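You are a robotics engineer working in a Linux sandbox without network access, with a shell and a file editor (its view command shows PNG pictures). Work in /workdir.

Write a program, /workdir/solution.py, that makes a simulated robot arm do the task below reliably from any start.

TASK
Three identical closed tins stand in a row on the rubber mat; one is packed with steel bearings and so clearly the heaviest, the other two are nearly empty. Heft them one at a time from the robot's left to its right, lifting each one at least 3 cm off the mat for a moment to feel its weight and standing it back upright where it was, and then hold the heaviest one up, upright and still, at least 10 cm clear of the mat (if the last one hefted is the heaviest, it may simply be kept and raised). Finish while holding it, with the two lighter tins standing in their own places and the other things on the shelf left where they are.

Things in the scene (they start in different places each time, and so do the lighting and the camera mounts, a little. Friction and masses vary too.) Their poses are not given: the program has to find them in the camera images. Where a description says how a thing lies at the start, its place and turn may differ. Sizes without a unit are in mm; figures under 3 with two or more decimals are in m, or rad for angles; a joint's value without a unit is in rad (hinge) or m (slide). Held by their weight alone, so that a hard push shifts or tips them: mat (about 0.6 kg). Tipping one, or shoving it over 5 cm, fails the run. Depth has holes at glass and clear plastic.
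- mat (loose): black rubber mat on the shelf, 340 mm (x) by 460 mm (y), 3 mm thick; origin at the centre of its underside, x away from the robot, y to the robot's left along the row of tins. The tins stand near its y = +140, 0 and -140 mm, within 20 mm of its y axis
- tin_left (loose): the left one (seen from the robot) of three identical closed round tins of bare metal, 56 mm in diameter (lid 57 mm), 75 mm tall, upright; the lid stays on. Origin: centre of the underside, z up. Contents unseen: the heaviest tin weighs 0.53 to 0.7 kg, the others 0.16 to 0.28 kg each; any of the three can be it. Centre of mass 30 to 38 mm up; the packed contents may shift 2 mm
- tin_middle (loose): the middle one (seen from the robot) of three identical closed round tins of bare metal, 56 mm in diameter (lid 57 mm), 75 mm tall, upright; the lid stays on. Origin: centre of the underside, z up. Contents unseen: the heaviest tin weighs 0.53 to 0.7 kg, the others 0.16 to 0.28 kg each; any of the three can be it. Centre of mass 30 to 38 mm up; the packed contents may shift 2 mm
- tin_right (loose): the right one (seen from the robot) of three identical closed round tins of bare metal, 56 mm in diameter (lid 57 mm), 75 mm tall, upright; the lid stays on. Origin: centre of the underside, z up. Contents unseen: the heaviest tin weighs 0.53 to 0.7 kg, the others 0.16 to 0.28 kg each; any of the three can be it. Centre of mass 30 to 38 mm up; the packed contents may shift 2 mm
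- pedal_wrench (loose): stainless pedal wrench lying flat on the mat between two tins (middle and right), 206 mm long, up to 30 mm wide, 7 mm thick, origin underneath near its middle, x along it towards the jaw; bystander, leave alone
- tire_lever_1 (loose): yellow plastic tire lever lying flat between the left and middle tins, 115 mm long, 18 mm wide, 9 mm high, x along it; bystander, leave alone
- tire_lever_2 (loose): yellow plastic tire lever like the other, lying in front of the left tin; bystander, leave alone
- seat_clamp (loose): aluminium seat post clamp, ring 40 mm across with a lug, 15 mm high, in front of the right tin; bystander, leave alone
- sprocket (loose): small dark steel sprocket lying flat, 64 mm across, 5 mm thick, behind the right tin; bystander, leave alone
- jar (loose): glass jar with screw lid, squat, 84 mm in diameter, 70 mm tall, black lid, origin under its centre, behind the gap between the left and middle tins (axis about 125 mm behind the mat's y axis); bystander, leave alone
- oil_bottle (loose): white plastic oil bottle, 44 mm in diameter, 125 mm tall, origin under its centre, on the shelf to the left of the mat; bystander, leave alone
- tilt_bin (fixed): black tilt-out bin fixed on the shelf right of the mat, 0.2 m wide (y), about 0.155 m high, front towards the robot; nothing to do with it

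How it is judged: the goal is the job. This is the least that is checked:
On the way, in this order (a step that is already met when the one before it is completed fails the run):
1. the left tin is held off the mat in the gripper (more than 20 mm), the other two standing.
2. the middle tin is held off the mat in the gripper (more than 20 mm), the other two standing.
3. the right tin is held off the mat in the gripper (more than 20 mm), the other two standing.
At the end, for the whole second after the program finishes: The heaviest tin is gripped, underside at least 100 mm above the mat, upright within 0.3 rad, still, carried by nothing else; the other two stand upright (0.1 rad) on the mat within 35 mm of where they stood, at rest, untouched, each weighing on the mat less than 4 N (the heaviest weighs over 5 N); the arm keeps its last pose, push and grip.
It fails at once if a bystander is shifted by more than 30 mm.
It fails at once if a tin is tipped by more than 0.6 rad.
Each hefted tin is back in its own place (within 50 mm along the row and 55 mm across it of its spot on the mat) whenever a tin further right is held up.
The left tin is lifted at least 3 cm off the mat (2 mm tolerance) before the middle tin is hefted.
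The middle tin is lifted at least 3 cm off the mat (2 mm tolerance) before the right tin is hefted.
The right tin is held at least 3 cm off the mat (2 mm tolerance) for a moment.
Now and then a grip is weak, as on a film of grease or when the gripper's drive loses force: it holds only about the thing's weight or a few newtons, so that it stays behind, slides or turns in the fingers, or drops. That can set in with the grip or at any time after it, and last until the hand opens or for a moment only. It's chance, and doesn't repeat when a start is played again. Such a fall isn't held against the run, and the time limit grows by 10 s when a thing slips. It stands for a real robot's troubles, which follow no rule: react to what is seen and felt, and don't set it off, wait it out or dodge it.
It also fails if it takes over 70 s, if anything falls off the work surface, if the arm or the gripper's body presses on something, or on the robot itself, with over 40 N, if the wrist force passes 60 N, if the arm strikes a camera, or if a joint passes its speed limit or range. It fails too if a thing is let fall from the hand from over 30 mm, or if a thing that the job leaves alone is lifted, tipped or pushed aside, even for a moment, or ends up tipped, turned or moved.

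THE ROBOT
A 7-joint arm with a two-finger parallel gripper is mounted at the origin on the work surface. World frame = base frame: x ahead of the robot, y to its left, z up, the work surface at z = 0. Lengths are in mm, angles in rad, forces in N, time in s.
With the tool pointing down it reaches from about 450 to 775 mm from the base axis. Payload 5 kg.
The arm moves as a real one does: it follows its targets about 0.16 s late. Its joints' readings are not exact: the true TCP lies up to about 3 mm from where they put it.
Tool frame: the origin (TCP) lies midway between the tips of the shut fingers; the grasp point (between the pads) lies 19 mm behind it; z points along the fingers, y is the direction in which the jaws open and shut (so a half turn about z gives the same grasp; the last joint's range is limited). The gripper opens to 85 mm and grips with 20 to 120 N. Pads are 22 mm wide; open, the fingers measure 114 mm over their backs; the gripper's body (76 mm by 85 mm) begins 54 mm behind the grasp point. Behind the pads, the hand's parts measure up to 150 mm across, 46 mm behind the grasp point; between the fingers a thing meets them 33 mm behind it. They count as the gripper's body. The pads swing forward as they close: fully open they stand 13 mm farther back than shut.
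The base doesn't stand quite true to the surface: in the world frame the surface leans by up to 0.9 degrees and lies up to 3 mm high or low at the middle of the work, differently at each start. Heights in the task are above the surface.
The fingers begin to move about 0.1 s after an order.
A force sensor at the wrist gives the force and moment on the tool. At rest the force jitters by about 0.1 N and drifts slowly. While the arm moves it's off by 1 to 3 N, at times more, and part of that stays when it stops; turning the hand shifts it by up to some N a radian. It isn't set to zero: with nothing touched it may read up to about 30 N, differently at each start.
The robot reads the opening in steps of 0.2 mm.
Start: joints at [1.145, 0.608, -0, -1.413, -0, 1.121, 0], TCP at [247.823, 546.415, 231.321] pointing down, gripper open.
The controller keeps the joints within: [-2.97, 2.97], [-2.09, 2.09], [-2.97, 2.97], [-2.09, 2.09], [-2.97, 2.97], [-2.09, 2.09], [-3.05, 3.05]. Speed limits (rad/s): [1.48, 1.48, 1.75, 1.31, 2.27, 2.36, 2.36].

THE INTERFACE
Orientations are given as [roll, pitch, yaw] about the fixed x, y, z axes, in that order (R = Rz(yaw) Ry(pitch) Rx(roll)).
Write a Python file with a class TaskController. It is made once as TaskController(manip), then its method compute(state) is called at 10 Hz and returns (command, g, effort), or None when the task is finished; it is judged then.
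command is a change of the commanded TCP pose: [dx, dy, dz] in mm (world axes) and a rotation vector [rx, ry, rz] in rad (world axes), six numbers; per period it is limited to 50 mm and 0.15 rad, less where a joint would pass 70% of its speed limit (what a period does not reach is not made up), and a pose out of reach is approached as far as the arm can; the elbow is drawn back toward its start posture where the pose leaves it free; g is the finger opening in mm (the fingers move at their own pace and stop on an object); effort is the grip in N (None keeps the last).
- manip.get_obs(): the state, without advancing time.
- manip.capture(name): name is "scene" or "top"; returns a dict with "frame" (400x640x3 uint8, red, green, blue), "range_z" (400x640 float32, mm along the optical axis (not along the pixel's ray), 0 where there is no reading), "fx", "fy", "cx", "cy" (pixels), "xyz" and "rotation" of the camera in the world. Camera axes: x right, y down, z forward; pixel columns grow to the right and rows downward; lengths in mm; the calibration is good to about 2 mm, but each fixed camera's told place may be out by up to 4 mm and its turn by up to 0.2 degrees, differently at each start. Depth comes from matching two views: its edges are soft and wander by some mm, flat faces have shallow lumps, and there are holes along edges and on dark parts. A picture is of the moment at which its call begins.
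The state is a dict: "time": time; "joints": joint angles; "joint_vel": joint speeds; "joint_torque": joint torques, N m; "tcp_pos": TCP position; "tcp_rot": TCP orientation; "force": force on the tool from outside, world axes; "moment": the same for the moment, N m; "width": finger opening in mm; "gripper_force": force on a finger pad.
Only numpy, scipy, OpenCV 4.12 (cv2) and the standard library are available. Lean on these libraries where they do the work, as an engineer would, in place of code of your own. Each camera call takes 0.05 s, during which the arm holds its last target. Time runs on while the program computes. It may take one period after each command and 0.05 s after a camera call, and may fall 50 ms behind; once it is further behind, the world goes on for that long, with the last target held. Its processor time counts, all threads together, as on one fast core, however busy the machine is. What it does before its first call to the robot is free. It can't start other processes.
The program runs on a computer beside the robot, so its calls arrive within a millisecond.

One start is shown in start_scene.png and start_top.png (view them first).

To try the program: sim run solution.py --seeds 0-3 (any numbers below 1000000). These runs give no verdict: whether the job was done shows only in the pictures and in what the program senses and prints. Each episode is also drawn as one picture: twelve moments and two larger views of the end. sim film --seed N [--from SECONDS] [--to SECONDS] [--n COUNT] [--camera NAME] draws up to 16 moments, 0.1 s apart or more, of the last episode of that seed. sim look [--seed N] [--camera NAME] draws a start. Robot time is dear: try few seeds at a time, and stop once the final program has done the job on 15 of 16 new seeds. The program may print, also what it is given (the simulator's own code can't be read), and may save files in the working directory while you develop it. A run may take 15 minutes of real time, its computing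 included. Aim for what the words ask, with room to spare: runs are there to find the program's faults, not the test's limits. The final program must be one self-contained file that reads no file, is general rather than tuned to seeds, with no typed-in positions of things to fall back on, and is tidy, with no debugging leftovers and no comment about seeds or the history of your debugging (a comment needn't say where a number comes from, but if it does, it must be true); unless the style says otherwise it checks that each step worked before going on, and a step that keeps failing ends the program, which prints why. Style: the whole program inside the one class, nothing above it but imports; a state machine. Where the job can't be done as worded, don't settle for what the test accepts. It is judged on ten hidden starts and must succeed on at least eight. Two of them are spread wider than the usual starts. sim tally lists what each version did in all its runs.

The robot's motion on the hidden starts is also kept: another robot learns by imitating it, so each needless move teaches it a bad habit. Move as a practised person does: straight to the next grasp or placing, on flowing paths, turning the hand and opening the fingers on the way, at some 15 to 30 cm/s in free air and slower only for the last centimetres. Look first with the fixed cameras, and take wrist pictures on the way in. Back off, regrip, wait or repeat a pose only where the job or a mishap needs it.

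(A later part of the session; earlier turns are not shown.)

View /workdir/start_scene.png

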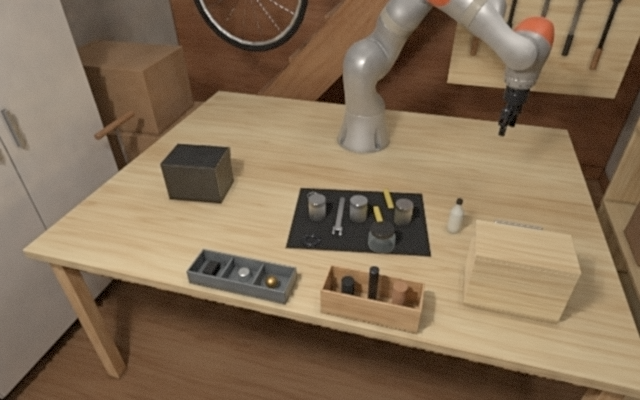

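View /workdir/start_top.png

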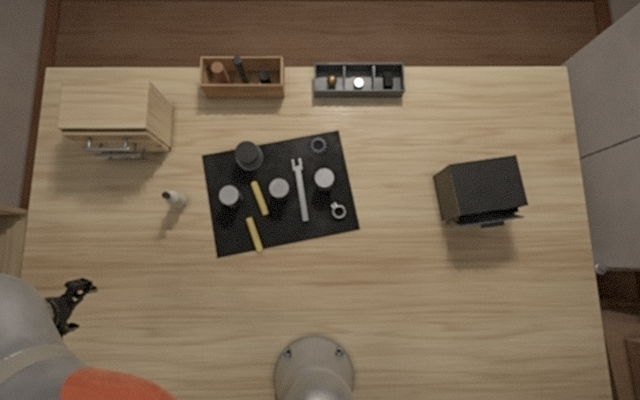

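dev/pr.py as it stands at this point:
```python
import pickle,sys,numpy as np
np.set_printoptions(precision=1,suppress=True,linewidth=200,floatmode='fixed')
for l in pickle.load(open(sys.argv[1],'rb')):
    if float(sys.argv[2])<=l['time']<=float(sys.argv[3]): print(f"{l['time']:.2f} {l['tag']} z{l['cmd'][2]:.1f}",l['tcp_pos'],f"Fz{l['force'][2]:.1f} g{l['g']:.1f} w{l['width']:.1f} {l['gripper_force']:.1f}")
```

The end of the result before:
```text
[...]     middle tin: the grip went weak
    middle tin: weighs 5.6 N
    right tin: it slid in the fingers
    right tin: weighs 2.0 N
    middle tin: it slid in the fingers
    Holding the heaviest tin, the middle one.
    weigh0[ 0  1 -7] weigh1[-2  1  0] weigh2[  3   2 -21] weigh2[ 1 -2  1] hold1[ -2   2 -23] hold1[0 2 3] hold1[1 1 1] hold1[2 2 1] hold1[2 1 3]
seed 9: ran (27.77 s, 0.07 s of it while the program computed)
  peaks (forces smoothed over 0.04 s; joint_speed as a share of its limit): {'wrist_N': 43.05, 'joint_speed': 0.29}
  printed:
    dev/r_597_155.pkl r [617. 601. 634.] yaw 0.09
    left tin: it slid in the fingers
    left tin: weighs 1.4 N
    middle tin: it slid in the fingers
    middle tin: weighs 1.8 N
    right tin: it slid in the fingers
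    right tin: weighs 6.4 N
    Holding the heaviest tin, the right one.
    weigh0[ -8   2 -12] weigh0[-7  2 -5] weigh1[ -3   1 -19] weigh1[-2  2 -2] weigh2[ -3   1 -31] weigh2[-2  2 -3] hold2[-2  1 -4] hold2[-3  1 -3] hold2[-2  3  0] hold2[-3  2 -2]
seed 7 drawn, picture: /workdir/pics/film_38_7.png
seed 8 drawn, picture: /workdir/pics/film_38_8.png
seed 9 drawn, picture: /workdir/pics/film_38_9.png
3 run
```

```bash
cd /workdir; for f in r_587_91 r_497_191; do python3 dev/pr.py dev/$f.pkl 0 14 | grep -E 'grip1|lift1|weigh1|lower1|release1' | head -32|tail -29; echo; done; sim run solution.py --seeds 100-107
```

```text
8.22 grip1 z55.4 [574.4 -43.4  55.5] Fz0.6 g52.0 w58.5 0.0
8.32 lift1 z58.6 [574.4 -43.7  55.7] Fz10.7 g52.0 w54.7 35.1
8.42 lift1 z66.3 [574.3 -43.6  55.9] Fz-3.8 g52.0 w54.7 37.7
8.52 lower1 z55.1 [574.2 -43.4  58.1] Fz-1.7 g55.0 w54.9 16.3
8.62 lower1 z48.3 [574.5 -43.5  61.6] Fz2.7 g55.0 w55.7 2.7
8.72 release1 z58.4 [575.0 -43.6  58.4] Fz23.8 g85.0 w55.3 10.9
8.82 release1 z58.4 [575.1 -43.7  54.0] Fz22.5 g85.0 w55.3 11.4
9.52 grip1 z38.4 [575.0 -43.6  39.2] Fz0.7 g52.0 w85.0 0.0
9.62 grip1 z38.4 [575.0 -43.6  38.7] Fz0.8 g52.0 w85.0 0.0
9.72 grip1 z38.4 [575.0 -43.6  38.5] Fz0.9 g52.0 w72.8 0.0
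9.82 grip1 z38.4 [575.0 -43.6  38.5] Fz0.9 g52.0 w58.5 0.0
9.92 lift1 z42.0 [575.1 -43.5  38.6] Fz9.4 g52.0 w54.5 35.5
10.02 lift1 z50.9 [575.0 -43.5  38.9] Fz-6.0 g52.0 w54.5 38.0
10.12 lift1 z62.4 [574.7 -43.6  41.3] Fz-6.9 g52.0 w54.5 38.0
10.22 lift1 z74.0 [574.7 -43.6  47.8] Fz-6.9 g52.0 w54.5 38.0
10.32 lift1 z82.9 [574.8 -43.6  57.5] Fz-6.4 g52.0 w54.5 38.0
10.42 lift1 z86.4 [574.9 -43.6  68.1] Fz-4.6 g52.0 w54.5 38.0
10.52 lift1 z86.4 [575.0 -43.6  77.3] Fz-4.3 g52.0 w54.5 38.0
10.62 lift1 z86.4 [575.0 -43.6  83.0] Fz-3.9 g52.0 w54.5 38.0
10.72 lift1 z86.4 [574.9 -43.6  85.2] Fz-5.0 g52.0 w54.5 38.0
10.82 weigh1 z86.4 [574.8 -43.6  85.9] Fz-5.4 g52.0 w54.5 38.0
10.92 weigh1 z86.4 [574.8 -43.6  86.1] Fz-5.4 g52.0 w54.5 38.0
11.02 weigh1 z86.4 [574.8 -43.6  86.2] Fz-5.5 g52.0 w54.5 38.0
11.12 lower1 z84.3 [574.8 -43.6  86.2] Fz-5.5 g54.9 w54.5 38.0
11.27 lower1 z78.8 [574.8 -43.6  86.0] Fz-4.9 g54.9 w54.5 38.0
11.37 lower1 z71.2 [574.6 -43.5  84.4] Fz-5.1 g55.1 w54.9 19.0
11.47 lower1 z62.4 [574.4 -43.5  80.3] Fz-4.9 g55.1 w54.9 19.0
11.57 lower1 z53.6 [574.3 -43.4  73.9] Fz-5.5 g55.2 w55.1 14.0
11.67 lower1 z45.9 [574.3 -43.4  66.1] Fz-5.3 g55.2 w55.1 14.0

7.72 grip1 z59.3 [499.6  52.1  59.3] Fz5.6 g52.0 w58.5 0.0
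7.82 lift1 z62.5 [499.7  51.9  59.5] Fz19.3 g52.0 w54.7 34.1
7.92 lift1 z70.2 [499.7  52.0  59.8] Fz0.7 g52.0 w54.7 37.7
8.02 lower1 z58.9 [499.5  52.1  62.0] Fz3.3 g55.0 w54.9 16.8
8.12 lower1 z52.1 [499.8  52.1  65.4] Fz7.3 g55.0 w55.7 3.6
8.22 release1 z62.0 [500.3  52.2  62.0] Fz27.1 g85.0 w55.3 11.1
8.32 release1 z62.0 [500.3  52.2  57.7] Fz25.3 g85.0 w55.3 11.6
9.02 grip1 z42.3 [500.2  52.2  43.0] Fz5.1 g52.0 w85.0 0.0
9.12 grip1 z42.3 [500.2  52.2  42.5] Fz5.2 g52.0 w85.0 0.0
9.22 grip1 z42.3 [500.2  52.2  42.3] Fz5.2 g52.0 w72.8 0.0
9.32 grip1 z42.3 [500.3  52.2  42.3] Fz5.3 g52.0 w58.5 0.0
9.42 lift1 z45.8 [500.3  52.1  42.4] Fz15.1 g52.0 w54.7 35.0
9.52 lift1 z54.7 [500.2  52.1  42.7] Fz-1.2 g52.0 w54.5 38.0
9.62 lift1 z66.3 [500.0  52.2  45.2] Fz-1.4 g52.0 w54.5 38.0
9.72 lift1 z77.8 [500.0  52.2  51.7] Fz-0.5 g52.0 w54.5 38.0
9.82 lift1 z86.7 [500.1  52.1  61.4] Fz-0.6 g52.0 w54.5 38.0
9.92 lift1 z90.3 [500.2  52.2  72.0] Fz-0.2 g52.0 w54.5 38.0
10.02 lift1 z90.3 [500.3  52.2  81.2] Fz0.6 g52.0 w54.5 38.0
10.12 lift1 z90.3 [500.2  52.2  86.9] Fz0.5 g52.0 w54.5 38.0
10.22 lift1 z90.3 [500.2  52.2  89.1] Fz-0.2 g52.0 w54.5 38.0
10.32 weigh1 z90.3 [500.1  52.2  89.8] Fz-0.5 g52.0 w54.5 38.0
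10.42 weigh1 z90.3 [500.1  52.2  90.0] Fz-0.5 g52.0 w54.5 38.0
10.52 weigh1 z90.3 [500.1  52.2  90.1] Fz-0.4 g52.0 w54.5 38.0
10.62 lower1 z88.2 [500.1  52.2  90.1] Fz-0.4 g54.9 w54.5 38.0
10.77 lower1 z82.7 [500.1  52.2  89.9] Fz-0.3 g54.9 w54.5 38.0
10.87 lower1 z75.0 [499.8  52.2  88.3] Fz-0.2 g55.1 w54.9 19.5
10.97 lower1 z66.2 [499.7  52.1  84.2] Fz0.3 g55.1 w54.9 19.4
11.07 lower1 z57.4 [499.6  52.1  77.9] Fz-0.9 g55.2 w55.1 13.6
11.17 lower1 z49.8 [499.6  52.1  70.0] Fz-0.6 g55.2 w55.1 13.6

seed 100: ran (22.42 s, 0.07 s of it while the program computed)
  peaks (forces smoothed over 0.04 s; joint_speed as a share of its limit): {'wrist_N': 23.4, 'joint_speed': 0.38}
  printed:
    left tin: weighs 6.6 N
    middle tin: the grip went weak
    middle tin: weighs 2.0 N
    right tin: weighs 2.5 N
    Holding the heaviest tin, the left one.
seed 101: ran (20.72 s, 0.07 s of it while the program computed)
  peaks (forces smoothed over 0.04 s; joint_speed as a share of its limit): {'wrist_N': 14.73, 'joint_speed': 0.3}
  printed:
    left tin: weighs 2.8 N
    middle tin: weighs 6.7 N
    right tin: weighs 1.9 N
    Holding the heaviest tin, the middle one.
seed 102: ran (20.41 s, 0.06 s of it while the program computed)
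  peaks (forces smoothed over 0.04 s; joint_speed as a share of its limit): {'wrist_N': 15.39, 'joint_speed': 0.29}
  printed:
    left tin: weighs 2.0 N
    middle tin: weighs 5.1 N
    right tin: weighs 2.2 N
    Holding the heaviest tin, the middle one.
seed 103: ran (17.12 s, 0.07 s of it while the program computed)
  peaks (forces smoothed over 0.04 s; joint_speed as a share of its limit): {'wrist_N': 22.27, 'joint_speed': 0.37}
  printed:
    left tin: weighs 1.9 N
    middle tin: weighs 1.9 N
    right tin: weighs 5.8 N
    Holding the heaviest tin, the right one.
seed 104: ran (21.25 s)
  peaks (forces smoothed over 0.04 s; joint_speed as a share of its limit): {'wrist_N': 18.07, 'joint_speed': 0.35}
  printed:
    left tin: weighs 5.7 N
    middle tin: weighs 2.6 N
    right tin: weighs 1.8 N
    Holding the heaviest tin, the left one.
seed 105: ran (20.81 s, 0.06 s of it while the program computed)
  peaks (forces smoothed over 0.04 s; joint_speed as a share of its limit): {'wrist_N': 15.79, 'joint_speed': 0.37}
  printed:
    left tin: weighs 6.8 N
    middle tin: weighs 2.3 N
    right tin: weighs 1.8 N
    Holding the heaviest tin, the left one.
seed 106: ran (21.5 s, 0.05 s of it while the program computed)
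  peaks (forces smoothed over 0.04 s; joint_speed as a share of its limit): {'wrist_N': 17.69, 'joint_speed': 0.35}
  printed:
    left tin: weighs 6.4 N
    middle tin: weighs 2.3 N
    right tin: weighs 2.3 N
    Holding the heaviest tin, the left one.
seed 107: ran (16.85 s)
  peaks (forces smoothed over 0.04 s; joint_speed as a share of its limit): {'wrist_N': 18.47, 'joint_speed': 0.35}
  printed:
    left tin: weighs 2.6 N
    middle tin: weighs 2.6 N
    right tin: weighs 5.8 N
    Holding the heaviest tin, the right one.
seed 100 drawn, picture: /workdir/pics/film_46_100.png
seed 101 drawn, picture: /workdir/pics/film_46_101.png
seed 102 drawn, picture: /workdir/pics/film_46_102.png
seed 103 drawn, picture: /workdir/pics/film_46_103.png
seed 104 drawn, picture: /workdir/pics/film_46_104.png
seed 105 drawn, picture: /workdir/pics/film_46_105.png
seed 106 drawn, picture: /workdir/pics/film_46_106.png
seed 107 drawn, picture: /workdir/pics/film_46_107.png
8 run
```

```bash
cd /workdir; sim run solution.py --seeds 108-115 | grep -v drawn; python3 - <<'E'
import cv2,glob,numpy as np
T=[]
for s in range(100,116):
    im=cv2.imread(glob.glob(f'pics/film_*_{s}.png')[0])[770:1020,760:1080]; im=cv2.resize(im,None,fx=1.5,fy=1.5,interpolation=cv2.INTER_CUBIC)
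    cv2.putText(im,str(s),(5,25),0,.8,(255,255,255),2); T.append(im)
cv2.imwrite('dev/ends.png',np.vstack([np.hstack(T[i:i+4]) for i in range(0,16,4)]))
E
sim tally
```

View /workdir/dev/ends.png

```text
seed 108: ran (20.61 s, 0.06 s of it while the program computed)
  peaks (forces smoothed over 0.04 s; joint_speed as a share of its limit): {'wrist_N': 16.01, 'joint_speed': 0.36}
  printed:
    left tin: weighs 1.8 N
    middle tin: weighs 6.1 N
    right tin: weighs 2.4 N
    Holding the heaviest tin, the middle one.
seed 109: ran (20.22 s, 0.07 s of it while the program computed)
  peaks (forces smoothed over 0.04 s; joint_speed as a share of its limit): {'wrist_N': 26.84, 'joint_speed': 0.36}
  printed:
    left tin: weighs 2.9 N
    middle tin: weighs 5.1 N
    right tin: weighs 2.3 N
    Holding the heaviest tin, the middle one.
seed 110: ran (20.41 s, 0.06 s of it while the program computed)
  peaks (forces smoothed over 0.04 s; joint_speed as a share of its limit): {'wrist_N': 27.97, 'joint_speed': 0.31}
  printed:
    left tin: weighs 1.8 N
    middle tin: weighs 6.0 N
    right tin: weighs 2.5 N
    Holding the heaviest tin, the middle one.
seed 111: ran (20.51 s, 0.06 s of it while the program computed)
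  peaks (forces smoothed over 0.04 s; joint_speed as a share of its limit): {'wrist_N': 16.71, 'joint_speed': 0.32}
  printed:
    left tin: weighs 1.9 N
    middle tin: weighs 5.7 N
    right tin: weighs 2.3 N
    Holding the heaviest tin, the middle one.
seed 112: ran (20.05 s)
  peaks (forces smoothed over 0.04 s; joint_speed as a share of its limit): {'wrist_N': 29.87, 'joint_speed': 0.38}
  printed:
    left tin: weighs 2.3 N
    middle tin: weighs 6.0 N
    right tin: weighs 1.8 N
    Holding the heaviest tin, the middle one.
seed 113: ran (21.25 s)
  peaks (forces smoothed over 0.04 s; joint_speed as a share of its limit): {'wrist_N': 17.71, 'joint_speed': 0.38}
  printed:
    left tin: weighs 6.1 N
    middle tin: weighs 2.3 N
    right tin: weighs 1.7 N
    Holding the heaviest tin, the left one. Not seen standing in place: middle.
seed 114: ran (20.72 s, 0.07 s of it while the program computed)
  peaks (forces smoothed over 0.04 s; joint_speed as a share of its limit): {'wrist_N': 15.4, 'joint_speed': 0.3}
  printed:
    left tin: weighs 2.1 N
    middle tin: weighs 6.6 N
    right tin: weighs 2.0 N
    Holding the heaviest tin, the middle one.
seed 115: ran (20.35 s)
  peaks (forces smoothed over 0.04 s; joint_speed as a share of its limit): {'wrist_N': 22.04, 'joint_speed': 0.32}
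  printed:
    left tin: weighs 2.4 N
    middle tin: weighs 6.2 N
    right tin: weighs 2.8 N
    Holding the heaviest tin, the middle one.
8 run
version 1, probe.py: 8 runs, on seeds 0-7; peak wrist force 0 N, highest fall 0 mm, largest shift of a thing to be left alone 0 mm
version 2, exp.py: 4 runs, on seeds 0-3; peak wrist force 60 N, highest fall 2 mm, largest shift of a thing to be left alone 10 mm
version 3, exp.py: 4 runs, on seeds 0-3; peak wrist force 21 N, highest fall 2 mm, largest shift of a thing to be left alone 10 mm
version 4, exp2.py: 3 runs, on seeds 4-6; peak wrist force 60 N, highest fall 0 mm, largest shift of a thing to be left alone 1 mm
version 5, exp3.py: 4 runs, on seeds 4-7; peak wrist force 63 N, highest fall 2 mm, largest shift of a thing to be left alone 12 mm
version 6, logged.py: 4 runs, on seeds 0-3; peak wrist force 20 N, highest fall 0 mm, largest shift of a thing to be left alone 130 mm
version 7, injA.py: 2 runs, on seeds 5-6; peak wrist force 16 N, highest fall 42 mm, largest shift of a thing to be left alone 129 mm
version 8, injB.py: 2 runs, on seeds 7-8; peak wrist force 25 N, highest fall 110 mm, largest shift of a thing to be left alone 122 mm
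version 9, injC.py: 4 runs, on seeds 6-9; peak wrist force 60 N, highest fall 0 mm, largest shift of a thing to be left alone 36 mm
version 10, injC.py: 3 runs, on seeds 7-9; peak wrist force 43 N, highest fall 0 mm, largest shift of a thing to be left alone 129 mm
version 11, solution.py as it stands: 16 runs, on seeds 100-115; peak wrist force 30 N, highest fall 0 mm, largest shift of a thing to be left alone 130 mm
```

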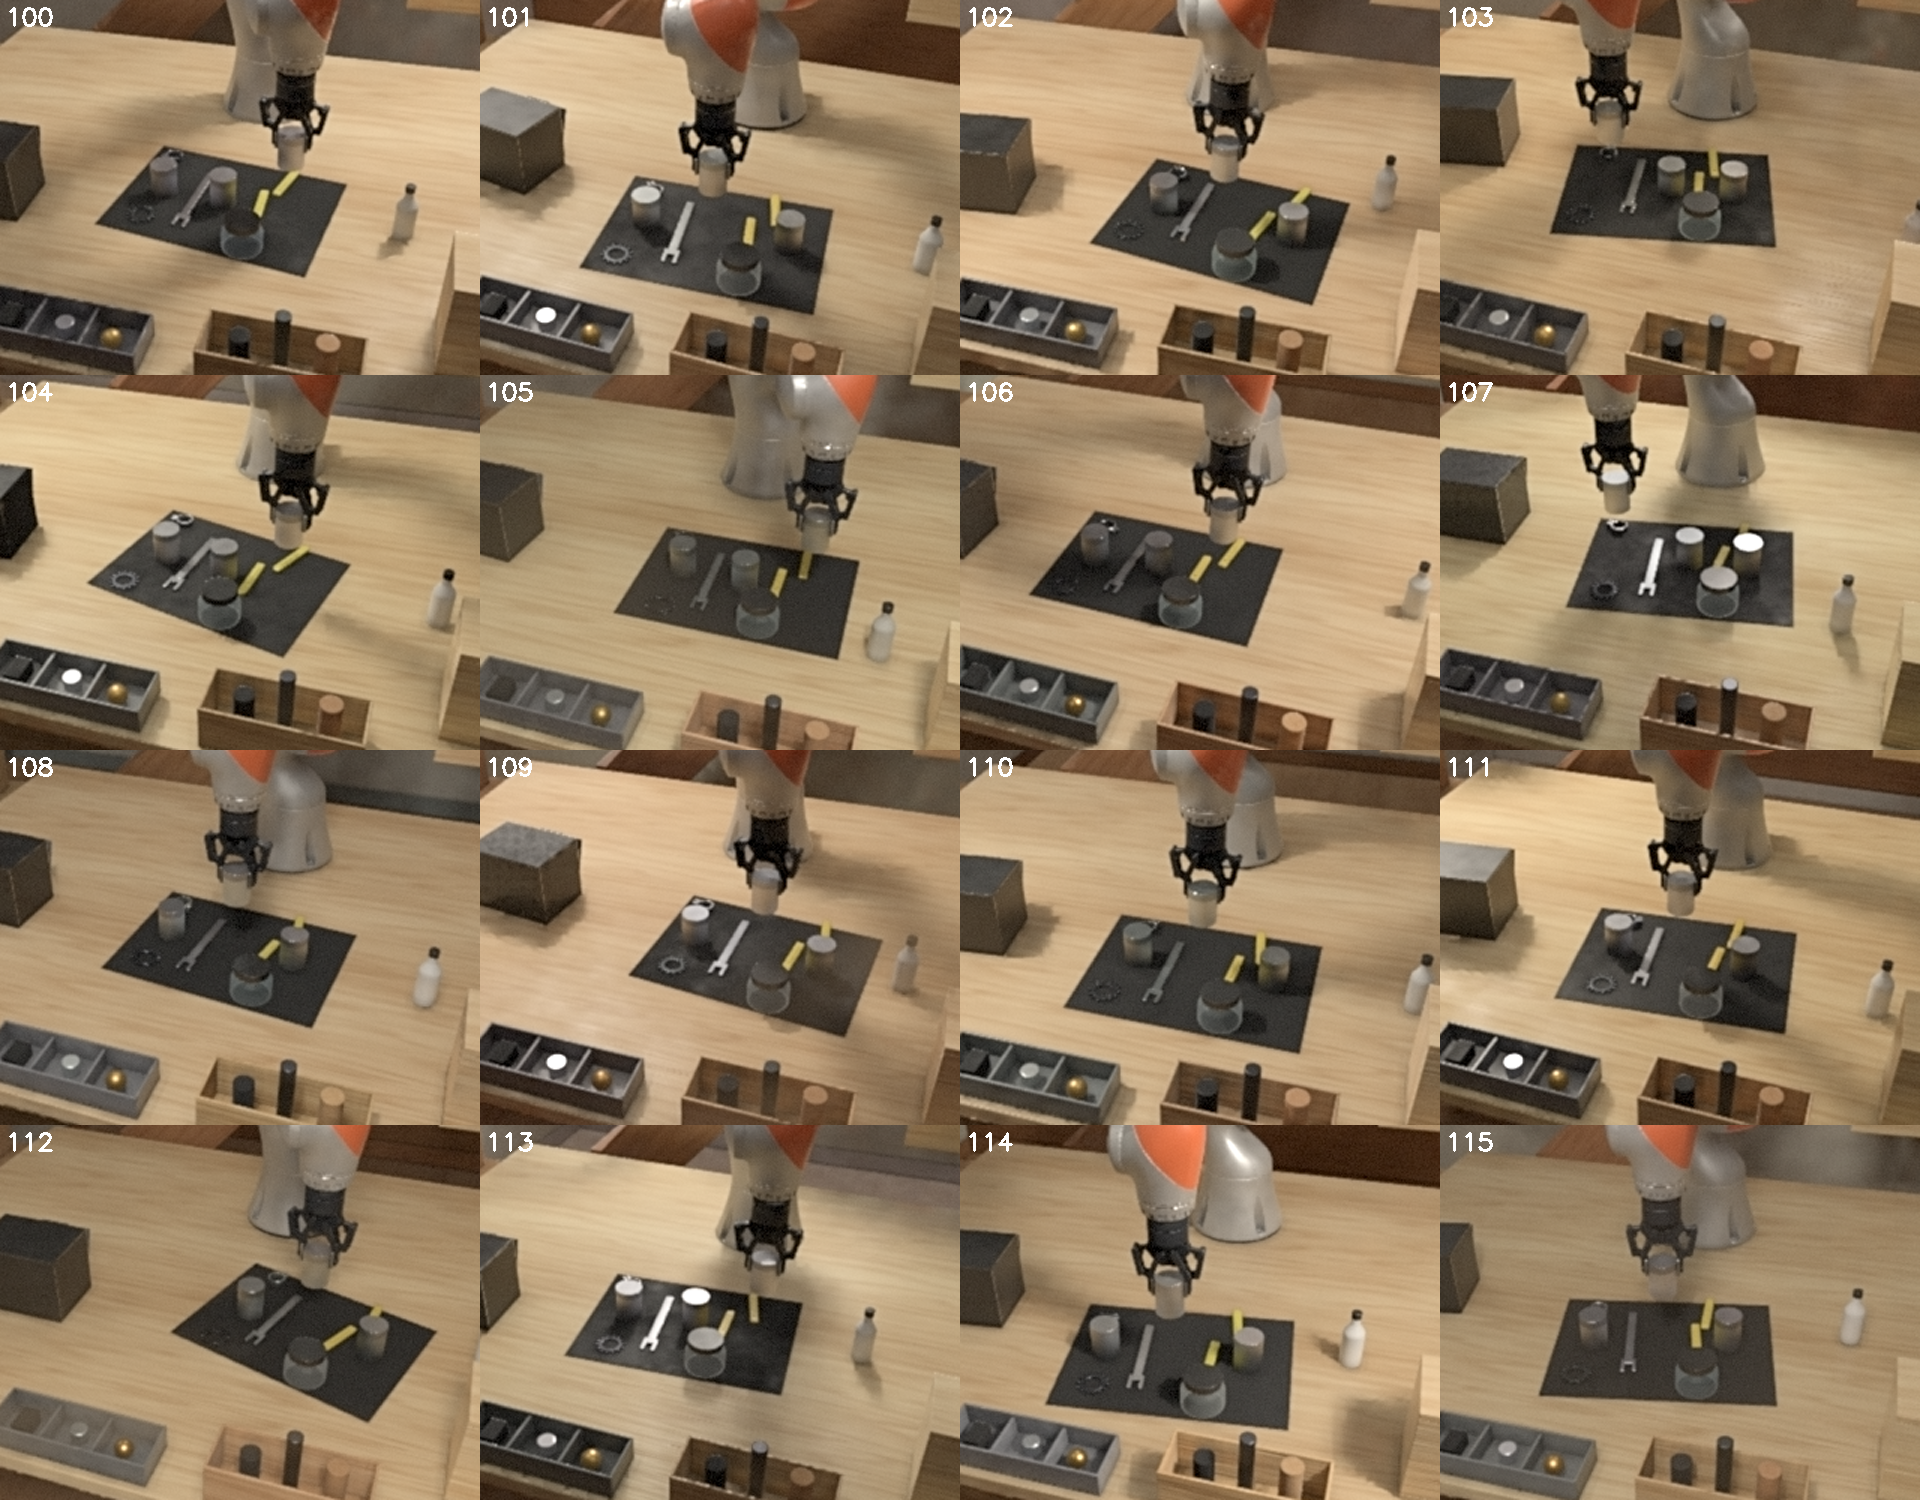

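```bash
cd /workdir; python3 - <<'E'
import cv2,glob,numpy as np
T=[]
for s in range(100,116):
    im=cv2.imread(glob.glob(f'pics/film_*_{s}.png')[0]); a,b=[cv2.cvtColor(x[75:175,100:320],cv2.COLOR_BGR2GRAY) for x in(im[:225,:400],im[450:675,800:1200])] if 0 else [cv2.cvtColor(x[70:165,80:250],cv2.COLOR_BGR2GRAY) for x in(im[:225,:300],im[450:675,900:1200])]
    o=cv2.resize(np.dstack([b,b,a]),None,fx=2.8,fy=2.8,interpolation=cv2.INTER_CUBIC); cv2.putText(o,str(s),(5,25),0,.8,(255,255,255),2); T.append(o)
cv2.imwrite('dev/diff.png',np.vstack([np.hstack(T[i:i+4]) for i in range(0,16,4)]))
E
mv probe.py exp*.py inj*.py logged.py dev/; rm -rf __pycache__; ls; grep -n -i -E 'seed|pickle|open\(' solution.py
```

View /workdir/dev/diff.png

```text
dev
pics
solution.py
start_scene.png
start_top.png
```

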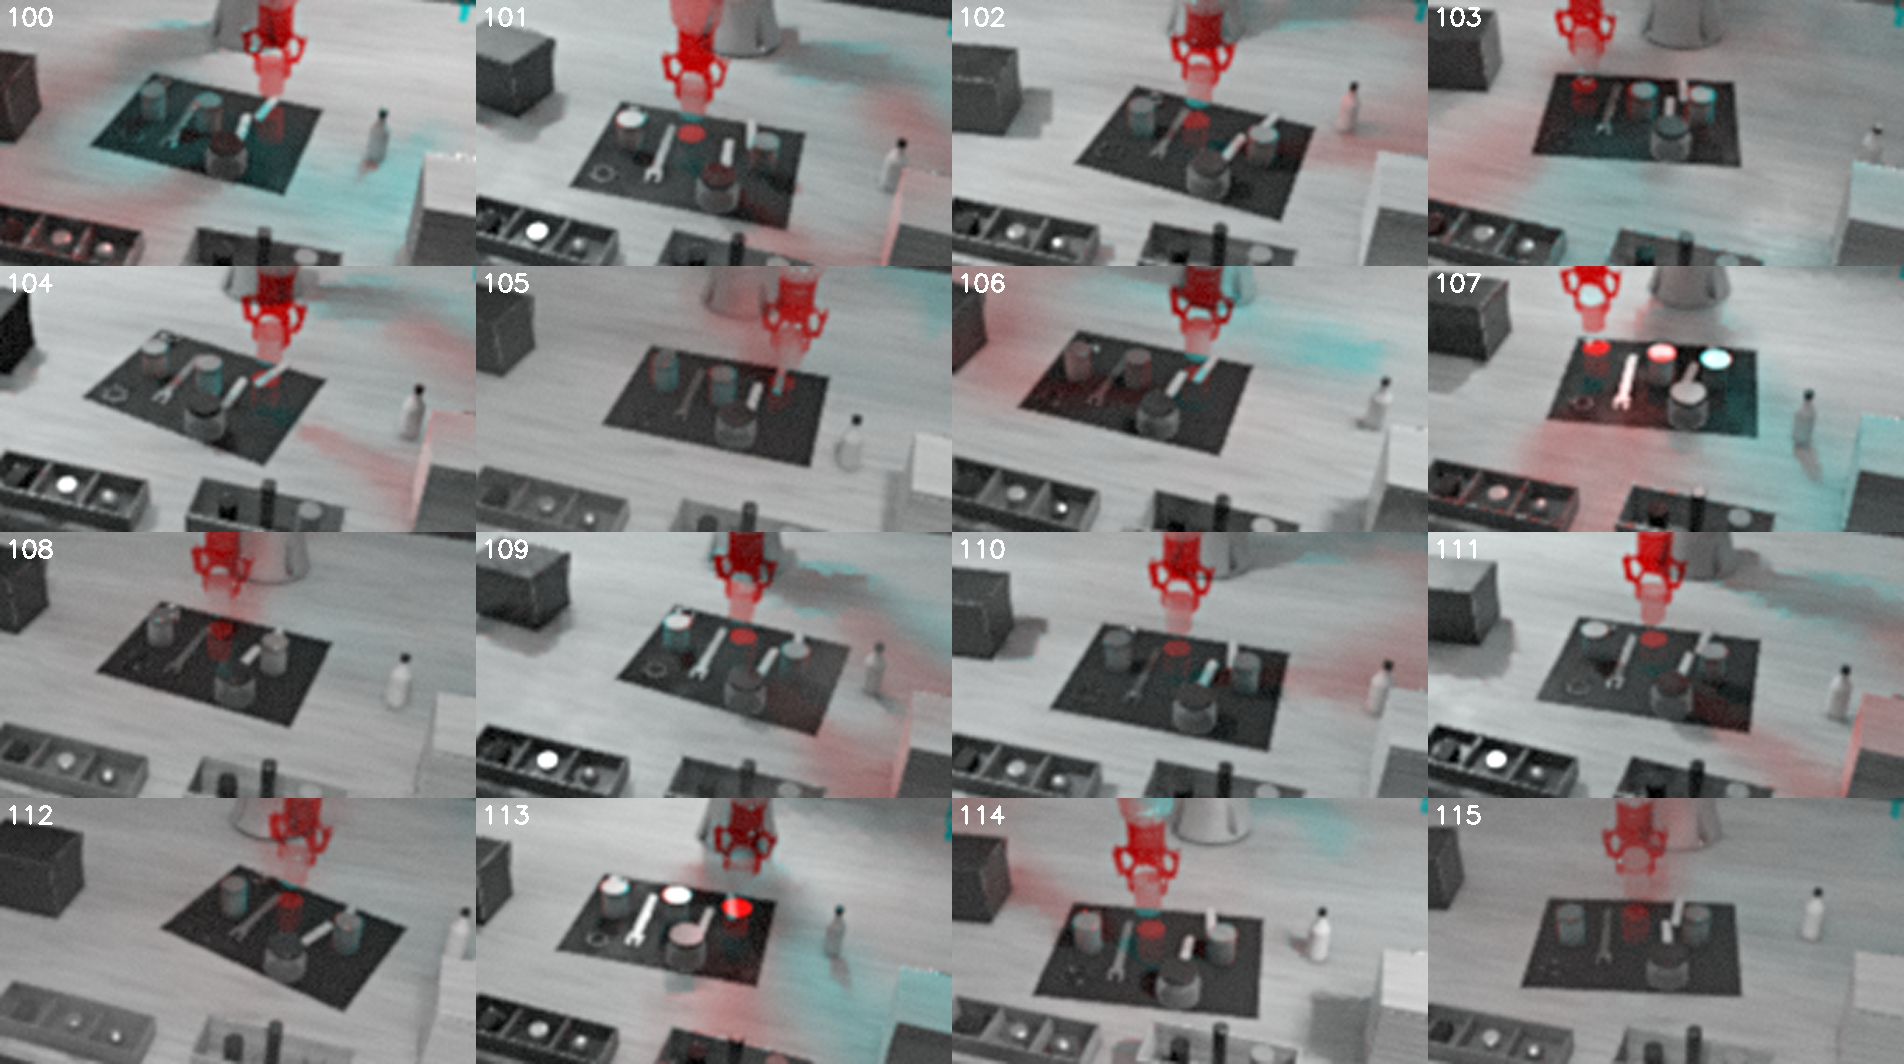

